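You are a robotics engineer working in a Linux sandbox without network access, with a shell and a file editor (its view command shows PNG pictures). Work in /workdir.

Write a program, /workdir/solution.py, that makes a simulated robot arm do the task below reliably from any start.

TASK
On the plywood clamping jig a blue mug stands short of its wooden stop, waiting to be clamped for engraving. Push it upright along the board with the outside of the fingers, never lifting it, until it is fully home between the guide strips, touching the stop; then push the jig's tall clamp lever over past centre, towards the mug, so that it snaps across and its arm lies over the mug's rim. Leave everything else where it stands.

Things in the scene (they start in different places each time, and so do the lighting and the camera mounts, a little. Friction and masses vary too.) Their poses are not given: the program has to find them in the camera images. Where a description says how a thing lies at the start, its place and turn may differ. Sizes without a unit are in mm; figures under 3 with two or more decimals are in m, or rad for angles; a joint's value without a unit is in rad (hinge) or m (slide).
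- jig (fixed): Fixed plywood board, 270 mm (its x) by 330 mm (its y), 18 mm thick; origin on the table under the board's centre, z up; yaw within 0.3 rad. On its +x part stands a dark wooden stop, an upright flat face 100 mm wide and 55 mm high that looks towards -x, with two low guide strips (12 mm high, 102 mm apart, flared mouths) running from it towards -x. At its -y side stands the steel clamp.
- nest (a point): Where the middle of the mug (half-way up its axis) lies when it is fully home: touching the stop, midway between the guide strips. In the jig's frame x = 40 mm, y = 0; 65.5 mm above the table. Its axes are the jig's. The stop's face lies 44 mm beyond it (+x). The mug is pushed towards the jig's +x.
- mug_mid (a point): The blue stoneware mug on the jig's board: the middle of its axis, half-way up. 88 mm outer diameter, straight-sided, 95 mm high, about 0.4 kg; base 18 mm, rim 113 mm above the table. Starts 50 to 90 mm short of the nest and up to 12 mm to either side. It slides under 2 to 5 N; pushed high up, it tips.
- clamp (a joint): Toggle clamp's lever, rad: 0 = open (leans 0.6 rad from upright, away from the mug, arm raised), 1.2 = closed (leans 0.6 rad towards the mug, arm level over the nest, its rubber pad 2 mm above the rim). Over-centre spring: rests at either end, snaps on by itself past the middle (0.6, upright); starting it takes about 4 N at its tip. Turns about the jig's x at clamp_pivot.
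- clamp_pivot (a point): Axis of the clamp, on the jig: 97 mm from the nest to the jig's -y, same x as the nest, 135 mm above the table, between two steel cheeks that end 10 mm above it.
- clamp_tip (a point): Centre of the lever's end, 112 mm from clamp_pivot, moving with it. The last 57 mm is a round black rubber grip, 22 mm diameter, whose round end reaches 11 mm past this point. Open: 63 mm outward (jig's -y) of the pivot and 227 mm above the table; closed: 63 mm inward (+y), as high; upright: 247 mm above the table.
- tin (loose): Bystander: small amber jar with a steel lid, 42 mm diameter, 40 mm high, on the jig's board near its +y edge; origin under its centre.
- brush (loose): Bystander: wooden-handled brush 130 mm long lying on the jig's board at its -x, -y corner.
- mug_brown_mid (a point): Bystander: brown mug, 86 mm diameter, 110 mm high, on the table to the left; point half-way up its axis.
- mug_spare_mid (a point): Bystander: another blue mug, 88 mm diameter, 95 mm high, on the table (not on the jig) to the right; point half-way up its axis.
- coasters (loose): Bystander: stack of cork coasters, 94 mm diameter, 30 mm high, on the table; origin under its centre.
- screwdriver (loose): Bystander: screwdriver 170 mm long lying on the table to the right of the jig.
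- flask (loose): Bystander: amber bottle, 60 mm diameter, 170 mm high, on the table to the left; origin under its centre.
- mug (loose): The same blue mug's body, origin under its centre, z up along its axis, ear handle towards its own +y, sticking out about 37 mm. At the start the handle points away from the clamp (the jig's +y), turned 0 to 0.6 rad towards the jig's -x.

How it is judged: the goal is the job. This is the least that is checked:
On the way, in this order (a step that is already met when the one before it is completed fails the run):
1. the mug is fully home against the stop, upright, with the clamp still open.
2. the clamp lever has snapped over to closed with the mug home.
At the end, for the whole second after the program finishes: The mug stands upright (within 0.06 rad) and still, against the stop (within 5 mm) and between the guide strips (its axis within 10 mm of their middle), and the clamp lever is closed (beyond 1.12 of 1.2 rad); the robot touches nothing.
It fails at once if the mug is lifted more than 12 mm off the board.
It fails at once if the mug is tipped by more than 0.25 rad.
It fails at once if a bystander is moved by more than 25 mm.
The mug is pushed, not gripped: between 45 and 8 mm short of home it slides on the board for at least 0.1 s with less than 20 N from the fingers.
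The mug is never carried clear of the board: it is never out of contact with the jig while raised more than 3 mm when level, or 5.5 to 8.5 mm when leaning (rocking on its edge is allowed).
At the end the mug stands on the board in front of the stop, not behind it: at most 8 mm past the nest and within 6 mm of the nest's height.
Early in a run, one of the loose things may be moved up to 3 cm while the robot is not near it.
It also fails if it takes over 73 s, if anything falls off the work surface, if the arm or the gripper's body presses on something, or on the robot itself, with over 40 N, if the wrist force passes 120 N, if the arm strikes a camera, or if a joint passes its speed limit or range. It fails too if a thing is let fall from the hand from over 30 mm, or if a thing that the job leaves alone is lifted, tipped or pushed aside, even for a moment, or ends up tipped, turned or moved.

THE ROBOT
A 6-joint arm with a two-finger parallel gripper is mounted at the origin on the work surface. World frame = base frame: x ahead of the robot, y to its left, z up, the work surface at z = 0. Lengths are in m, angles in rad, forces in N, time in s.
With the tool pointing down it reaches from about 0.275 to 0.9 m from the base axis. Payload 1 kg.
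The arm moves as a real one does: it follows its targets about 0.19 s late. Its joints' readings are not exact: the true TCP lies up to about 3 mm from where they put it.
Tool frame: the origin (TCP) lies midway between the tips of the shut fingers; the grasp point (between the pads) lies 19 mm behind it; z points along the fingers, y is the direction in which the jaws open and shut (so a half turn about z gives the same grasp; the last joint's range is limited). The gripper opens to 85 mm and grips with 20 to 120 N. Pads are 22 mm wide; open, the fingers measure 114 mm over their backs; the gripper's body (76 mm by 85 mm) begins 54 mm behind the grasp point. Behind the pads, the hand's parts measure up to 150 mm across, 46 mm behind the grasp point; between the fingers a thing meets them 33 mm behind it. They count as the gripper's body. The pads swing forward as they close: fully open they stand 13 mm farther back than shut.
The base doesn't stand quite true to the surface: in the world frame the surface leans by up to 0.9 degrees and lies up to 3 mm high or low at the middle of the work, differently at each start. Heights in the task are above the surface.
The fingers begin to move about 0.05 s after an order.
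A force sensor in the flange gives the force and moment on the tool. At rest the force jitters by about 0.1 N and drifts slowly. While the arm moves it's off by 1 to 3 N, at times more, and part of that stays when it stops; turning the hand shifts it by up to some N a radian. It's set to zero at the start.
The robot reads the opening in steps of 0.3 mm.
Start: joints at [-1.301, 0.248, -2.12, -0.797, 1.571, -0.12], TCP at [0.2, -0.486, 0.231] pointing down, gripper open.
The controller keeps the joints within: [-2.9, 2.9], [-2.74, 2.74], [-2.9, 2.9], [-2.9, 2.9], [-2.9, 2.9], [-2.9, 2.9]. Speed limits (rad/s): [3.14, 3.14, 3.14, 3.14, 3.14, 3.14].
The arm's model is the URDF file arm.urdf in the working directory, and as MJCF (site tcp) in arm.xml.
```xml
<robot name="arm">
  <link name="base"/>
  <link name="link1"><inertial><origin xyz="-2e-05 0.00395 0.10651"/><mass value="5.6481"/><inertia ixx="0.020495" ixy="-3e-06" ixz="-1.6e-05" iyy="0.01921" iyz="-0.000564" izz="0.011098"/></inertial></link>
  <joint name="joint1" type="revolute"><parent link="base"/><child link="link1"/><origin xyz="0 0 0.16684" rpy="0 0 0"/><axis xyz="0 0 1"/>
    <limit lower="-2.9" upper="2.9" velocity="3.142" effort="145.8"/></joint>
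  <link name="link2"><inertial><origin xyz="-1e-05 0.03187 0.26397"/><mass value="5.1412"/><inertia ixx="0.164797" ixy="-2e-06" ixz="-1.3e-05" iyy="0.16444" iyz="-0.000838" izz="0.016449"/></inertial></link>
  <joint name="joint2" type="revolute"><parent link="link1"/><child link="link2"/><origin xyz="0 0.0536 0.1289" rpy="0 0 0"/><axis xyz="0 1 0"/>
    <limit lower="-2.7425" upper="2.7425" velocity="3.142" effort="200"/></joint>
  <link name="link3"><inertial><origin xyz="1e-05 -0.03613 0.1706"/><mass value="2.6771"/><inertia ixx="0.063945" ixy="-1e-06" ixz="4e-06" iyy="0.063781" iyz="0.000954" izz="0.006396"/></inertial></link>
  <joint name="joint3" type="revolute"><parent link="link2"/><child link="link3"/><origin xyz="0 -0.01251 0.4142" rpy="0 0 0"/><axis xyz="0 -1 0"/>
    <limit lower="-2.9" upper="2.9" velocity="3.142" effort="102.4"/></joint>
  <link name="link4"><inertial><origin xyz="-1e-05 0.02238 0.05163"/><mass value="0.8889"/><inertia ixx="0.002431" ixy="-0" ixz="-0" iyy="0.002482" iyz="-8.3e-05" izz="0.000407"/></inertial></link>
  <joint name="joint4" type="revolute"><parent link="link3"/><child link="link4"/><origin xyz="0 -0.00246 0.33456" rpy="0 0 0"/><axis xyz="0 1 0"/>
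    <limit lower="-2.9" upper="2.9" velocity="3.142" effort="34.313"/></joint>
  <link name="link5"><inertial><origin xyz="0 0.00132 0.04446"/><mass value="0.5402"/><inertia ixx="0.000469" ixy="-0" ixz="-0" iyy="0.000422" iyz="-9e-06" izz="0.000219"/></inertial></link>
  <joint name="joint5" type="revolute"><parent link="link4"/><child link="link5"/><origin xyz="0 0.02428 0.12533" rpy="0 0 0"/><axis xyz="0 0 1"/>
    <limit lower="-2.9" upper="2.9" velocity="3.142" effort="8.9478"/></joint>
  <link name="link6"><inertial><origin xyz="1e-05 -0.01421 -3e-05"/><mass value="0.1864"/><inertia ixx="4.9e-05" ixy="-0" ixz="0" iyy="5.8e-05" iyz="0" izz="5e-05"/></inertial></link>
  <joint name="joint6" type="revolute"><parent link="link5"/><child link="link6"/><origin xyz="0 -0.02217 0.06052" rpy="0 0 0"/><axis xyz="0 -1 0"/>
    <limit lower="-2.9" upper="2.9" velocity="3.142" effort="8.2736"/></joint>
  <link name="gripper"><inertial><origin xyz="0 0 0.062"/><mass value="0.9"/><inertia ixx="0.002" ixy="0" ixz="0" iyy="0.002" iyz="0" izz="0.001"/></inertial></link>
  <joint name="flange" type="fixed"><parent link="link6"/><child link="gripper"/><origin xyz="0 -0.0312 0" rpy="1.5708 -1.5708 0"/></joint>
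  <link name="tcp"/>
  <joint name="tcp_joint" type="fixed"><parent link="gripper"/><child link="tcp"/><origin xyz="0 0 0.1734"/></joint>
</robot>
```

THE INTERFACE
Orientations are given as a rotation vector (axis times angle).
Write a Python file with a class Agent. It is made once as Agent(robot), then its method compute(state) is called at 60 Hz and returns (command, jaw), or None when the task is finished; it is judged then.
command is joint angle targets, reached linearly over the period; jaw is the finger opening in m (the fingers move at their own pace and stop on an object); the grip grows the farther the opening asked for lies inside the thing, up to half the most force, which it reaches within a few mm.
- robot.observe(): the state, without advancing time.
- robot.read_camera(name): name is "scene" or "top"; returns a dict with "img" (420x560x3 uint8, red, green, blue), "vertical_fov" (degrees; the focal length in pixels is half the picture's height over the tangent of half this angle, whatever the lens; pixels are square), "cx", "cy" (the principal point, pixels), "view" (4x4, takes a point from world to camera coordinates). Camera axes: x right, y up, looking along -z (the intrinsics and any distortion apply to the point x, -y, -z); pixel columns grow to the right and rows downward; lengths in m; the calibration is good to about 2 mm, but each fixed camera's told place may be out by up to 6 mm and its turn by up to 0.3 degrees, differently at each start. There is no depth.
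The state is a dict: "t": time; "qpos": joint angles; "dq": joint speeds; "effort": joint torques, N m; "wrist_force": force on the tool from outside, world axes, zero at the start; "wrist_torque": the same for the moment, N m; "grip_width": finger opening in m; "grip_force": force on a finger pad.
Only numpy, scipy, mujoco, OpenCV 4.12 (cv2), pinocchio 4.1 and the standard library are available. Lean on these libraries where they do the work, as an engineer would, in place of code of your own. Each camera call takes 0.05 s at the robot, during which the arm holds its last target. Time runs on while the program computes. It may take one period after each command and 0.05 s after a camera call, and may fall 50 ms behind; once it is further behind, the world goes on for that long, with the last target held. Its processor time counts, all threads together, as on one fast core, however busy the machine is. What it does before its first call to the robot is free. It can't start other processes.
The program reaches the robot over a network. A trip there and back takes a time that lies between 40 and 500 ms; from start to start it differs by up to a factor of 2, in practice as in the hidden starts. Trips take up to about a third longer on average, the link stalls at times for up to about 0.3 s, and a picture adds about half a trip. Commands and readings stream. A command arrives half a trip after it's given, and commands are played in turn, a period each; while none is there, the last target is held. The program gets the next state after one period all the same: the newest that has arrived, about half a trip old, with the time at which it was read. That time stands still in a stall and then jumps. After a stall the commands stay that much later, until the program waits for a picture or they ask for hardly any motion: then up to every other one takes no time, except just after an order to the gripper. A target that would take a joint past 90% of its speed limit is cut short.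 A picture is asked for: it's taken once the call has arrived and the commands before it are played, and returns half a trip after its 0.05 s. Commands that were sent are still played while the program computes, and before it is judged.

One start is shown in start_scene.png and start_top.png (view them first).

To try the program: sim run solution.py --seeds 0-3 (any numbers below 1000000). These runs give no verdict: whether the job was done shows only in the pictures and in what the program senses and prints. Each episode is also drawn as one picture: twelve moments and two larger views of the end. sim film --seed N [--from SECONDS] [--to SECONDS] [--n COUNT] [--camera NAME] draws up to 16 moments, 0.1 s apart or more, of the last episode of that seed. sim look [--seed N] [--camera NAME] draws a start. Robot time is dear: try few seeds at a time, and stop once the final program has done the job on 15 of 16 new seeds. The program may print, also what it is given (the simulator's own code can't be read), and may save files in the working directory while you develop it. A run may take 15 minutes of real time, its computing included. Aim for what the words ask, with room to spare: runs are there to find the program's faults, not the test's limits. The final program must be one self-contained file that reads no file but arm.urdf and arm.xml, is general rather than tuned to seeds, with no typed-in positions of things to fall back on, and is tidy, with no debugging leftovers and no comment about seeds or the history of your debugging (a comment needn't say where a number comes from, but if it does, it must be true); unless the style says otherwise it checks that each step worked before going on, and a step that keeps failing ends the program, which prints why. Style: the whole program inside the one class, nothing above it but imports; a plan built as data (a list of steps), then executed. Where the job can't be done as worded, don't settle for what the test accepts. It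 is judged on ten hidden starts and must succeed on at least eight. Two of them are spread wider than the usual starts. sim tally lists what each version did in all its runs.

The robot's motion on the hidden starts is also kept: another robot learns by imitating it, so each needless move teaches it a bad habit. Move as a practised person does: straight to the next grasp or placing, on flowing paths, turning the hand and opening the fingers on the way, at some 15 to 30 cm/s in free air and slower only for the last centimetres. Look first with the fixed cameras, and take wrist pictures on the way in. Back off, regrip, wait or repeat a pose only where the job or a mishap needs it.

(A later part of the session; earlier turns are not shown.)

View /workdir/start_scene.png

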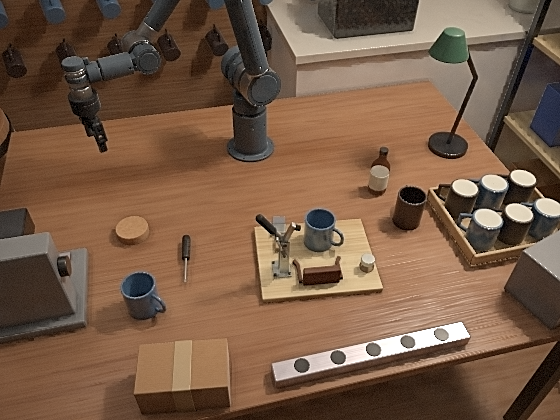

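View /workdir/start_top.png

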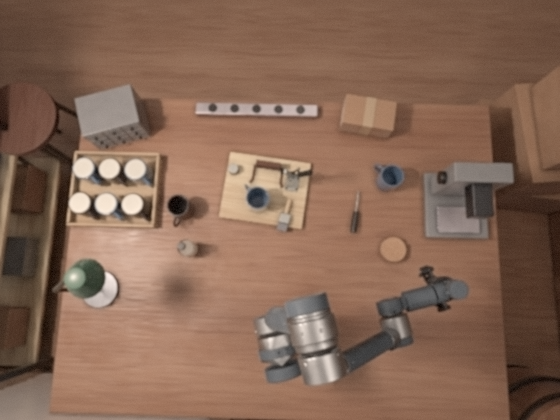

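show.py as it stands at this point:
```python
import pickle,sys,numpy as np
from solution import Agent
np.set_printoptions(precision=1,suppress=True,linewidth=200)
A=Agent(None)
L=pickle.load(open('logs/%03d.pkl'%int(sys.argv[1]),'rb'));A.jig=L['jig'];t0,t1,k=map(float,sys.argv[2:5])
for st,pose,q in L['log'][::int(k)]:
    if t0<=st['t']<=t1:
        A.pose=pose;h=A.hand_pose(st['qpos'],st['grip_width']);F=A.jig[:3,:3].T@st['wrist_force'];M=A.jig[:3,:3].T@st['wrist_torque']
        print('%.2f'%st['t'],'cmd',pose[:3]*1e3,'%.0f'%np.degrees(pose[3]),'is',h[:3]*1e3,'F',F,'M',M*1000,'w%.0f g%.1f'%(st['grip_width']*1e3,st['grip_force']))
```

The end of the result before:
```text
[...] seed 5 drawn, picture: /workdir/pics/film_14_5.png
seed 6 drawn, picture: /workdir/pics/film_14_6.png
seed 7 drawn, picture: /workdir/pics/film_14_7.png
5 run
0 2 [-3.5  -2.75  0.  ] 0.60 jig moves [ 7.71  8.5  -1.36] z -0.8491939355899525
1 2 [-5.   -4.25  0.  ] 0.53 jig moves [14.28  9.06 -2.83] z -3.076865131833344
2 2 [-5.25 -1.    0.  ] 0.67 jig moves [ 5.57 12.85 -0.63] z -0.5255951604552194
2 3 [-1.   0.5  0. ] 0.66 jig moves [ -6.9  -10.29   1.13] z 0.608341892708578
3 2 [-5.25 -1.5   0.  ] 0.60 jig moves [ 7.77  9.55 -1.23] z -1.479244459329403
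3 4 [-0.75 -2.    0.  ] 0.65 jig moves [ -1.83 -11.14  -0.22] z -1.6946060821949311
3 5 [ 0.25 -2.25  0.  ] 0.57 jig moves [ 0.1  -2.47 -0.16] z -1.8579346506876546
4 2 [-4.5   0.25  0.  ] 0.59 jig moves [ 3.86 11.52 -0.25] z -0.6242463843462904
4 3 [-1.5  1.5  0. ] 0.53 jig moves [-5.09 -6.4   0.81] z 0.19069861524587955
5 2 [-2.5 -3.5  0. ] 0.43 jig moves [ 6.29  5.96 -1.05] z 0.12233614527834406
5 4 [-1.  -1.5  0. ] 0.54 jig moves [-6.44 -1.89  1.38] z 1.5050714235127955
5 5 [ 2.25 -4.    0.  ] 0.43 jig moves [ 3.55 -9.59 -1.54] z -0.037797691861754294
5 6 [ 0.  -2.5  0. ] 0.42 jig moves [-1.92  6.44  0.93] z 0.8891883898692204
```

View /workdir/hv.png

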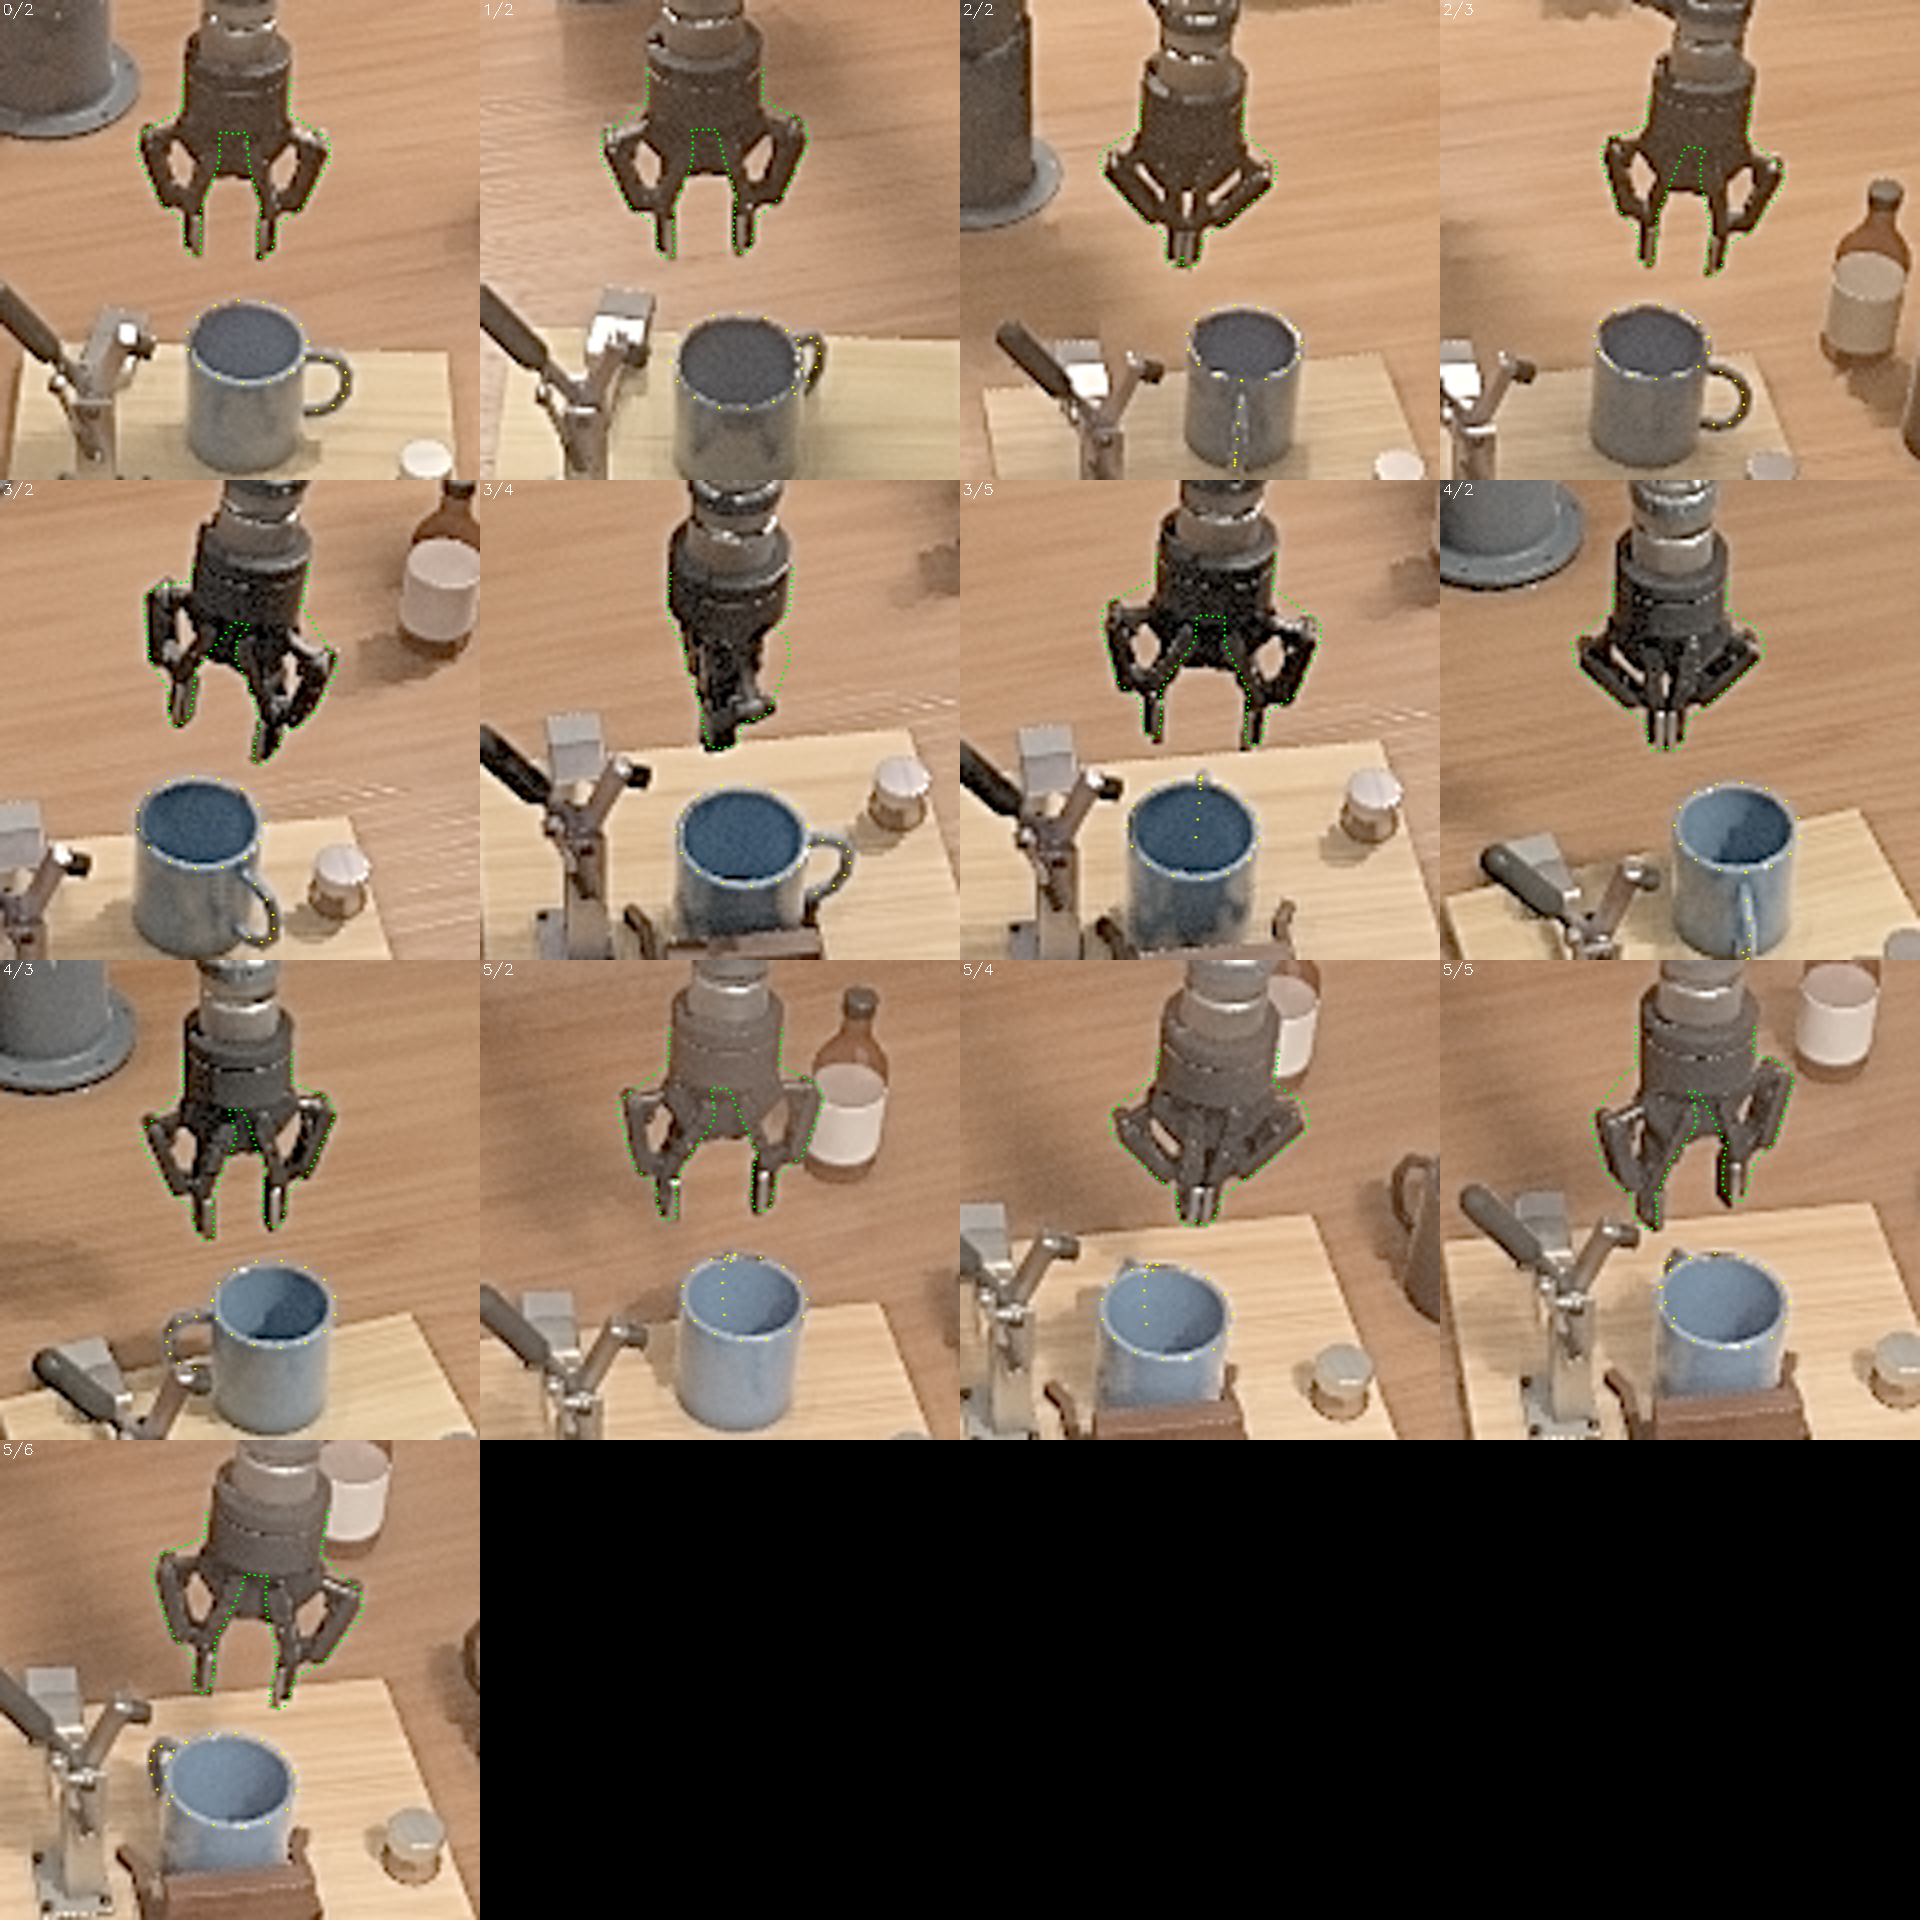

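```bash
cd /workdir; python show.py 4 4 18.5 9 | cut -c1-140; python show.py 1 9.3 12 5| cut -c1-140
```

```bash
cd /workdir; sim film --seed 3 --from 14.5 --to 17.5 --n 8
```

```text
4.09 cmd [-60.3  21.  141.3] -12 is [-108.3    9.6  144.4] F [-2.7  0.6 -0.4] M [ 18.5  57.7 -11.3] w0 g0.0
4.24 cmd [-20.5  33.9 138.3] -12 is [-102.8   11.1  144.9] F [-2.9 -0.1 -0.7] M [  3.1 129.1  12.9] w0 g0.0
4.37 cmd [ 14.6  45.3 132.8] -12 is [-84.   16.9 143.5] F [-3.3 -1.2 -0.1] M [ -1.9 102.2 -25.1] w0 g0.0
4.53 cmd [ 23.4  48.2 113.5] -12 is [-46.6  28.9 140.4] F [-2.8  1.  -0.4] M [20.4 42.4 -2.6] w0 g0.0
4.68 cmd [23.4 48.2 89.5] -12 is [ -6.   42.1 136.5] F [-1.6 -0.  -0. ] M [26.3  2.8 -9.6] w0 g0.0
4.78 cmd [22.2 45.9 70.8] -12 is [ 14.8  49.  131.8] F [-1.4 -0.4  0.2] M [ 50.6 -48.1 -19.7] w0 g0.0
4.98 cmd [18.5 36.4 68. ] -14 is [ 26.2  53.8 105. ] F [-2.7  0.7 -1.1] M [17.9 52.   4.7] w0 g0.0
5.13 cmd [16.6 24.9 68. ] -20 is [27.8 54.1 83.3] F [-1.1  0.1 -1.1] M [ 8.3 30.3 -2.6] w0 g0.0
5.24 cmd [14.1 13.6 68. ] -27 is [27.9 53.8 72.7] F [-1.4  0.6 -0. ] M [92.1  8.1 -4.1] w0 g0.0
5.42 cmd [10.2  2.6 68. ] -35 is [24.9 43.9 68.3] F [-2.   1.3  0. ] M [42.2 46.8 -1. ] w0 g0.0
5.58 cmd [ 4.8 -7.8 68. ] -42 is [22.8 32.3 66.9] F [-0.7  1.7  0.2] M [156.1 -36.9   8.1] w-0 g0.3
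5.74 cmd [ -1.8 -17.4  68. ] -49 is [19.4 19.7 65.4] F [-1.3  2.1  0.5] M [ 84.2 -70.7 -12.1] w-0 g0.3
5.88 cmd [ -9.6 -26.1  68. ] -57 is [15.6  9.3 65.4] F [-1.7  2.9 -0.9] M [ 82.3 -85.7  20.5] w-0 g0.2
6.02 cmd [-18.3 -33.7  68. ] -64 is [10.8  0.1 65.3] F [-0.7  0.7 -1.6] M [ 77.1 -64.3   8.9] w-0 g0.2
6.15 cmd [-28.  -40.3  68. ] -71 is [ 5.1 -8.6 65.3] F [-0.6  0.1 -1.2] M [ 45.4 -78.   21.2] w-0 g0.2
6.33 cmd [-38.5 -45.4  68. ] -78 is [ -3.7 -18.9  65.4] F [-0.7  0.9 -1.1] M [ 56.2 -83.3  -5.5] w-0 g0.2
6.47 cmd [-49.4 -49.3  68. ] -86 is [-11.8 -26.2  65.6] F [ 0.8 -0.2 -1.3] M [ 27.1 -91.9  -0.5] w-0 g0.2
6.62 cmd [-60.9 -51.7  68. ] -93 is [-21.3 -32.8  65.7] F [ 1.3  0.7 -0. ] M [ 13.8 -89.6  -1.5] w-0 g0.2
6.78 cmd [-72.5 -52.6  68. ] -100 is [-32.1 -38.4  65.8] F [ 1.8  0.6 -0.8] M [  0.8 -96.2   0.5] w-0 g0.2
6.92 cmd [-84.1 -52.2  68. ] -107 is [-42.9 -42.3  66. ] F [ 1.4 -0.6 -1. ] M [ -12.3 -110.3   13.6] w-0 g0.2
7.03 cmd [-95.5 -50.2  68. ] -115 is [-51.  -44.3  66.1] F [ 1.5 -1.9 -1.4] M [-30.4 -84.4  13.1] w-0 g0.2
7.22 cmd [-100.9  -51.8   71.9] -120 is [-65.6 -45.9  66.3] F [ 2.4 -1.2 -1.5] M [-27.9 -88.9  26. ] w-0 g0.2
7.32 cmd [-100.2  -53.8   91.8] -120 is [-72.6 -45.8  66.3] F [ 0.5 -1.8 -1. ] M [-52.2 -62.9  19.6] w-0 g0.2
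7.54 cmd [-100.2  -53.8  115.8] -120 is [-89.  -43.9  66.6] F [ 1.8 -1.7 -1.4] M [ 19.6 -64.2  26.1] w-0 g0.2
7.69 cmd [-101.8  -51.4  133. ] -116 is [-92.4 -45.7  72.8] F [ 0.  -2.2 -2. ] M [  1.1 -11.   14.8] w0 g0.0
7.82 cmd [-106.8  -43.4  135. ] -103 is [-93.1 -47.   87.3] F [ 0.1 -3.1 -0.4] M [-23.8 -22.3  -5.5] w0 g0.0
7.98 cmd [-112.3  -34.8  135. ] -90 is [-94.7 -47.  111.7] F [-0.7 -1.9 -0.4] M [-2.5 -0.2 -5.1] w1 g0.0
8.13 cmd [-117.8  -26.2  135. ] -76 is [-94.6 -46.6 129.5] F [-0.3 -3.5 -0.8] M [-13.7  -0.4  10.4] w4 g0.0
8.26 cmd [-123.3  -17.6  135. ] -62 is [-98.9 -41.7 133.4] F [-1.3 -0.4 -0.5] M [ 0.4  4.7 13.9] w8 g0.0
8.44 cmd [-128.8   -9.   135. ] -48 is [-105.8  -31.6  134.2] F [ 0.9 -1.3 -0.1] M [24.3 23.8  8.2] w14 g0.0
8.57 cmd [-134.3   -0.3  135. ] -35 is [-110.6  -24.   134.3] F [ 1.7 -1.  -0.4] M [20.4 32.2 -5.8] w17 g0.0
8.73 cmd [-139.8    8.3  135. ] -21 is [-116.1  -14.9  135. ] F [-0.   0.3 -1.9] M [17.8 48.8 -9. ] w23 g0.0
8.88 cmd [-145.2   16.8  135. ] -7 is [-120.7   -6.8  136.3] F [-1.4 -1.  -0.8] M [ 29.8  75.7 -20.1] w27 g0.0
9.01 cmd [-148.1   21.2  135. ] -0 is [-125.3    0.9  136.9] F [ 0.4 -0.8 -1.1] M [21.1 96.  -5.9] w31 g0.0
9.67 cmd [-142.8   27.7  134.2] -0 is [-141.   26.  136.] F [-2.1 -0.3 -0.4] M [ 17.5 121.7  -9.7] w40 g0.0
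9.82 cmd [-144.2   35.3  133.4] -4 is [-142.    26.8  135. ] F [-1.8 -0.  -0.5] M [ 28.2 128.8  -5.1] w40 g0.0
9.96 cmd [-145.5   42.7  118.4] -8 is [-142.4   27.2  134.5] F [-2.4 -0.2 -0.5] M [ 16.3 109.9 -13.6] w40 g0.0
10.12 cmd [-145.6   42.8   94.5] -8 is [-142.8   28.8  134.4] F [-2.6 -0.2 -0.8] M [  5.  112.1 -13.2] w40 g0.0
10.23 cmd [-145.6   42.8   70.5] -8 is [-142.9   34.6  133.7] F [-2.1 -1.7 -0. ] M [ 14.3 109.9 -11.6] w40 g0.0
10.39 cmd [-145.2   42.7   47.5] -8 is [-142.8   41.4  120.1] F [-2.1  1.9 -0.5] M [ 58.6 158.6  10.2] w40 g0.0
10.53 cmd [-139.8   42.    38.2] -8 is [-143.1   42.8   98. ] F [-2.2  0.6  0.1] M [ 38.2 195.1  14.2] w40 g0.0
10.68 cmd [-131.    40.3   38. ] -8 is [-143.3   43.1   73.7] F [-2.5  0.  -1.4] M [ 54.5 177.2 -21.7] w40 g0.0
10.87 cmd [-122.6   37.3   38. ] -8 is [-145.    42.9   46.5] F [-2.7  0.2 -1.7] M [ 37.5 283.4 -21.1] w40 g0.0
10.97 cmd [-114.2   34.1   38. ] -8 is [-141.8   42.6   39.1] F [-2.3  0.2 -1.5] M [ 53.7 306.8  13.7] w40 g0.0
11.08 cmd [-105.7   30.9   38. ] -8 is [-134.7   42.6   39.5] F [-2.   1.3 -0.3] M [ 52.9 221.   -2.2] w40 g0.0
11.30 cmd [-97.3  27.9  38. ] -8 is [-123.6   37.9   37.6] F [-4.2 -0.1 -2.2] M [ 59.2 557.   -2.9] w40 g0.6
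11.43 cmd [-88.8  24.9  38. ] -8 is [-116.5   35.2   37.8] F [-3.9  1.3 -1.3] M [136.  493.1  33.7] w40 g0.5
11.59 cmd [-80.2  22.1  38. ] -8 is [-107.7   31.7   37.9] F [-4.   0.9 -1.3] M [140.1 498.1  37.3] w40 g0.5
11.76 cmd [-71.6  19.4  38. ] -8 is [-98.3  28.2  38. ] F [-3.7  0.8 -1.3] M [125.9 500.6  29.3] w40 g0.6
11.89 cmd [-63.   16.8  38. ] -8 is [-90.7  25.6  38. ] F [-3.   1.2 -0.7] M [144.  500.   45.1] w40 g0.6
12.03 cmd [-54.3  14.4  38. ] -8 is [-82.6  22.9  38. ] F [-4.   0.8 -0.5] M [150.3 478.3  34.1] w40 g0.7
12.22 cmd [-45.6  12.2  38. ] -8 is [-72.1  19.6  38.1] F [-5.2  0.6  1.1] M [159.3 482.4  30.5] w40 g0.8
12.36 cmd [-36.8  10.2  38. ] -8 is [-64.   17.1  38. ] F [-4.2  0.9  0.7] M [143.4 494.3  17.5] w40 g0.9
12.52 cmd [-28.    8.6  38. ] -8 is [-54.9  14.5  38. ] F [-4.7  0.6  1.2] M [130.3 486.8  32. ] w40 g1.0
12.61 cmd [-19.4   7.4  38. ] -8 is [-49.6  13.1  38. ] F [-4.5  0.9  0.7] M [132.8 495.2  17.3] w40 g1.1
12.79 cmd [-15.3   6.9  38. ] -8 is [-38.9  10.6  37.9] F [-4.9  1.1  2.3] M [117.1 505.7   6.8] w40 g1.1
12.96 cmd [-13.9   6.9  38. ] -8 is [-29.1   8.8  37.9] F [-3.7  0.7  1.3] M [ 83.3 476.3  -3.5] w40 g1.1
13.11 cmd [-12.6   6.9  38. ] -8 is [-20.8   7.5  38. ] F [-4.7  0.4  1.3] M [ 85.8 463.3  -3.7] w40 g1.1
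13.25 cmd [-11.2   6.9  38. ] -8 is [-16.6   7.   37.9] F [-4.7  0.2  1.3] M [ 52.6 470.1   3.6] w40 g1.1
13.41 cmd [-9.9  6.9 38. ] -8 is [-14.4   6.8  37.9] F [-4.7  0.2  1.3] M [ 48.9 484.8  -6.7] w40 g1.2
13.57 cmd [-8.5  6.9 38. ] -8 is [-12.8   6.8  37.9] F [-5.1  0.8  1.1] M [ 54.9 500.8  -5. ] w40 g1.2
13.71 cmd [-7.2  6.9 38. ] -8 is [-11.5   6.7  37.9] F [-4.7  0.5  1.4] M [ 31.9 500.3 -24.1] w40 g1.2
13.83 cmd [-5.8  6.9 38. ] -8 is [-10.3   6.6  38. ] F [-4.5  0.6  2. ] M [ 44.8 494.8 -31.5] w40 g1.2
13.99 cmd [-4.5  6.9 38. ] -8 is [-8.9  6.5 38. ] F [-5.   0.5  2. ] M [ 32.9 485.1 -10.8] w40 g1.2
14.16 cmd [-3.1  6.9 38. ] -8 is [-7.6  6.4 38. ] F [-7.5  1.1  3.5] M [ 51.6 814.8 -21.9] w40 g2.2
14.26 cmd [-2.3  6.9 38. ] -8 is [-7.3  6.4 37.9] F [-11.9   1.3   6.4] M [  67.9 1458.7  -73.7] w40 g4.1
14.47 cmd [-6.7  7.5 38. ] -8 is [-6.9  6.4 37.7] F [-20.9   2.   13.2] M [ 101.7 2761.6 -156.7] w40 g8.2
14.62 cmd [-19.4   9.3  38. ] -8 is [-6.7  6.4 37.7] F [-28.    2.7  18.2] M [ 101.  3760.1 -226.3] w40 g11.4
14.77 cmd [-24.  10.  38.] -8 is [-6.6  6.4 37.7] F [-30.1   2.7  19.1] M [ 115.2 3972.2 -231.1] w40 g12.0
15.33 cmd [-24.2   9.9  39.1] -8 is [-23.1   9.9  38.4] F [-1.6  0.3 -0.9] M [ 52.6 267.9  -8.6] w40 g0.0
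15.47 cmd [-28.6   5.3  60.7] -7 is [-23.6  10.   38.2] F [-1.7  0.2 -0.8] M [ 63.2 252.8  18.4] w40 g0.0
15.62 cmd [-35.7 -12.9  96.5] -6 is [-24.  10.  38.] F [-1.3  0.3 -0.4] M [ 63.9 240.9  -9.3] w40 g0.0
15.76 cmd [-40.2 -42.4 125.4] -6 is [-26.5  10.1  40.5] F [-1.3  0.  -3.1] M [ 55.6 292.9  19.9] w38 g0.0
15.92 cmd [-41.1 -77.7 147.6] -5 is [-30.6   3.1  67. ] F [-2.5  0.9 -2.6] M [ 86.8 263.8   3.9] w33 g0.0
16.07 cmd [ -37.7 -115.8  164.8] -4 is [-35.4 -18.5 101.8] F [-5.1  1.6 -3.5] M [114.5 238.5   3. ] w28 g0.0
16.22 cmd [ -28.7 -154.5  177.8] -3 is [-41.2 -46.5 126. ] F [-0.8  0.5  0.1] M [ 90.2 226.   -1.6] w23 g0.0
16.36 cmd [ -11.1 -190.8  187.3] -2 is [-41.5 -79.5 146.2] F [-3.3 -0.6 -0.7] M [ 49.5 186.7 -10.1] w18 g0.0
16.53 cmd [  17.8 -213.2  193.9] -1 is [ -36.4 -123.2  164.8] F [-3.   0.4 -1.1] M [ 44.7 154.5   7.2] w13 g0.0
16.68 cmd [  36.7 -209.4  199.1] -0 is [ -25.2 -160.2  176.5] F [-1.8 -0.4 -1.2] M [  2.5 106.2  -4.3] w8 g0.0
16.83 cmd [  40.  -197.   205.8] -0 is [  -4.5 -191.9  187.5] F [-1.5  1.3 -2.2] M [-29.8 118.7   5.5] w3 g0.0
16.98 cmd [  40.  -185.4  212.8] 0 is [  18.8 -206.6  192.8] F [-1.7  0.9 -0.3] M [31.6  1.   7.2] w1 g0.0
17.12 cmd [  40.  -173.7  219.6] 0 is [  32.  -204.3  197.9] F [-1.8 -0.1 -1.3] M [21.1  3.1 -7.3] w0 g0.0
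17.28 cmd [  40.  -161.5  225.2] 0 is [  36.  -193.1  202.5] F [-2.2 -0.8 -3.1] M [ 31.7  70.8 -18.4] w0 g0.0
17.43 cmd [  40.  -148.7  229.3] 0 is [  38.3 -185.3  212.9] F [-3.4 -5.5 -1.3] M [-958.6  123.4   22.9] w-0 g2.6
17.57 cmd [  40.  -135.4  231.9] 0 is [  38.5 -178.2  221.2] F [-9.2 -7.5  4.3] M [-1435.3  1273.     91.9] w-0 g4.0
17.73 cmd [  40.  -122.   232.8] 0 is [  41.  -167.9  231.9] F [-11.3 -10.3  11.8] M [-1899.   1971.9    72.1] w-0 g7.2
17.88 cmd [  40.  -108.5  232.1] 0 is [  41.6 -158.7  239.1] F [-19.6 -12.8  19.7] M [-2370.3  3350.7    95.7] w-0 g11.6
18.02 cmd [ 40.  -97.2 231.6] 0 is [  42.  -147.   243.2] F [-26.3 -12.9  28.8] M [-2205.8  4767.2   115.3] w-0 g14.5
9.38 cmd [  40.  -194.1  207.5] 0 is [   0.4 -201.   192. ] F [ 4.8 -1.1  1.3] M [-95.9 -91.5  26.5] w3 g0.0
9.45 cmd [  40.  -187.7  211.4] 0 is [  13.3 -208.8  194.7] F [ 5.4 -1.6  0.2] M [-109.5 -158.3   34.4] w2 g0.0
9.55 cmd [  40.  -181.3  215.3] 0 is [  26.4 -211.4  198. ] F [ 5.9 -1.   1. ] M [ -44.8 -157.5   35.3] w0 g0.0
9.62 cmd [  40.  -174.8  219. ] 0 is [  31.5 -210.   200.4] F [ 5.4 -2.4 -0.1] M [ -89.9 -143.5   23.8] w0 g0.0
9.70 cmd [  40.  -168.1  222.4] 0 is [  35.  -204.2  203.9] F [ 4.2 -1.7  0.3] M [ -36.2 -104.3   41.5] w0 g0.0
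9.78 cmd [  40.  -161.2  225.3] 0 is [  37.1 -198.3  206.2] F [ 5.1 -1.5  1.1] M [ -23.4 -172.9   37.9] w0 g0.0
9.86 cmd [  40.  -154.1  227.8] 0 is [  37.3 -193.7  207.2] F [ 4.7 -6.4  0.1] M [-894.1 -158.9   51.4] w-0 g2.6
9.93 cmd [  40.  -146.9  229.8] 0 is [  37.3 -190.1  210.3] F [ 0.8 -8.6  1.6] M [-1124.3   673.    120.6] w-0 g3.1
9.99 cmd [  40.  -139.6  231.3] 0 is [  37.6 -185.4  213.7] F [-1.6 -7.7  3.5] M [-1066.2   896.3   126.7] w-0 g3.0
10.12 cmd [  40.  -132.1  232.3] 0 is [  38.4 -174.3  220.2] F [-0.4 -6.2  3.8] M [-926.   748.6  124.1] w-0 g2.7
10.21 cmd [  40.  -124.7  232.8] 0 is [  38.9 -166.9  223.6] F [ 1.9 -4.1  3.6] M [-759.2  476.2   93.7] w-0 g2.2
10.29 cmd [  40.  -117.2  232.7] 0 is [  39.2 -159.4  226.4] F [ 1.7 -5.2  3.3] M [-612.8  339.7   90.7] w-0 g1.8
10.38 cmd [  40.  -109.7  232.2] 0 is [  39.7 -151.   228.7] F [ 3.2 -3.8  0.9] M [-428.8   56.    80.9] w-0 g1.2
10.45 cmd [  40.  -102.4  231.3] 0 is [  39.9 -144.   230.1] F [ 4.  -2.7  1.4] M [-309.3  -34.4   48.6] w-0 g0.9
10.52 cmd [ 40.  -97.1 231.6] 0 is [  39.9 -137.8  231. ] F [ 4.4 -2.5  0. ] M [-210.2 -140.9   35.5] w-0 g0.6
10.59 cmd [ 40.  -96.6 235.8] 0 is [  39.8 -130.6  231.5] F [ 4.5 -2.2 -0.2] M [ -89.7 -157.    41.6] w-0 g0.3
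10.65 cmd [ 40.  -99.7 242.9] 0 is [  39.6 -125.1  231.5] F [ 4.6 -2.3 -0.3] M [ -44.7 -139.9   53.6] w-0 g0.1
10.78 cmd [  40.  -103.   249.7] 0 is [  39.5 -113.9  231.9] F [ 4.9 -2.3 -0.9] M [ -30.1 -147.    48. ] w0 g0.0
10.86 cmd [  40.  -104.9  253.6] 0 is [  39.7 -106.7  232.4] F [ 4.7 -0.9 -0.1] M [   1.3 -129.4   60.8] w0 g0.0
10.95 cmd [  40.  -105.3  254.5] 0 is [  39.8 -100.1  232.9] F [ 5.3 -0.3  0.1] M [  34.2 -147.7   50.2] w0 g0.0
```

```text
picture: /workdir/pics/part_1_3.png
```

View /workdir/pics/part_1_3.png

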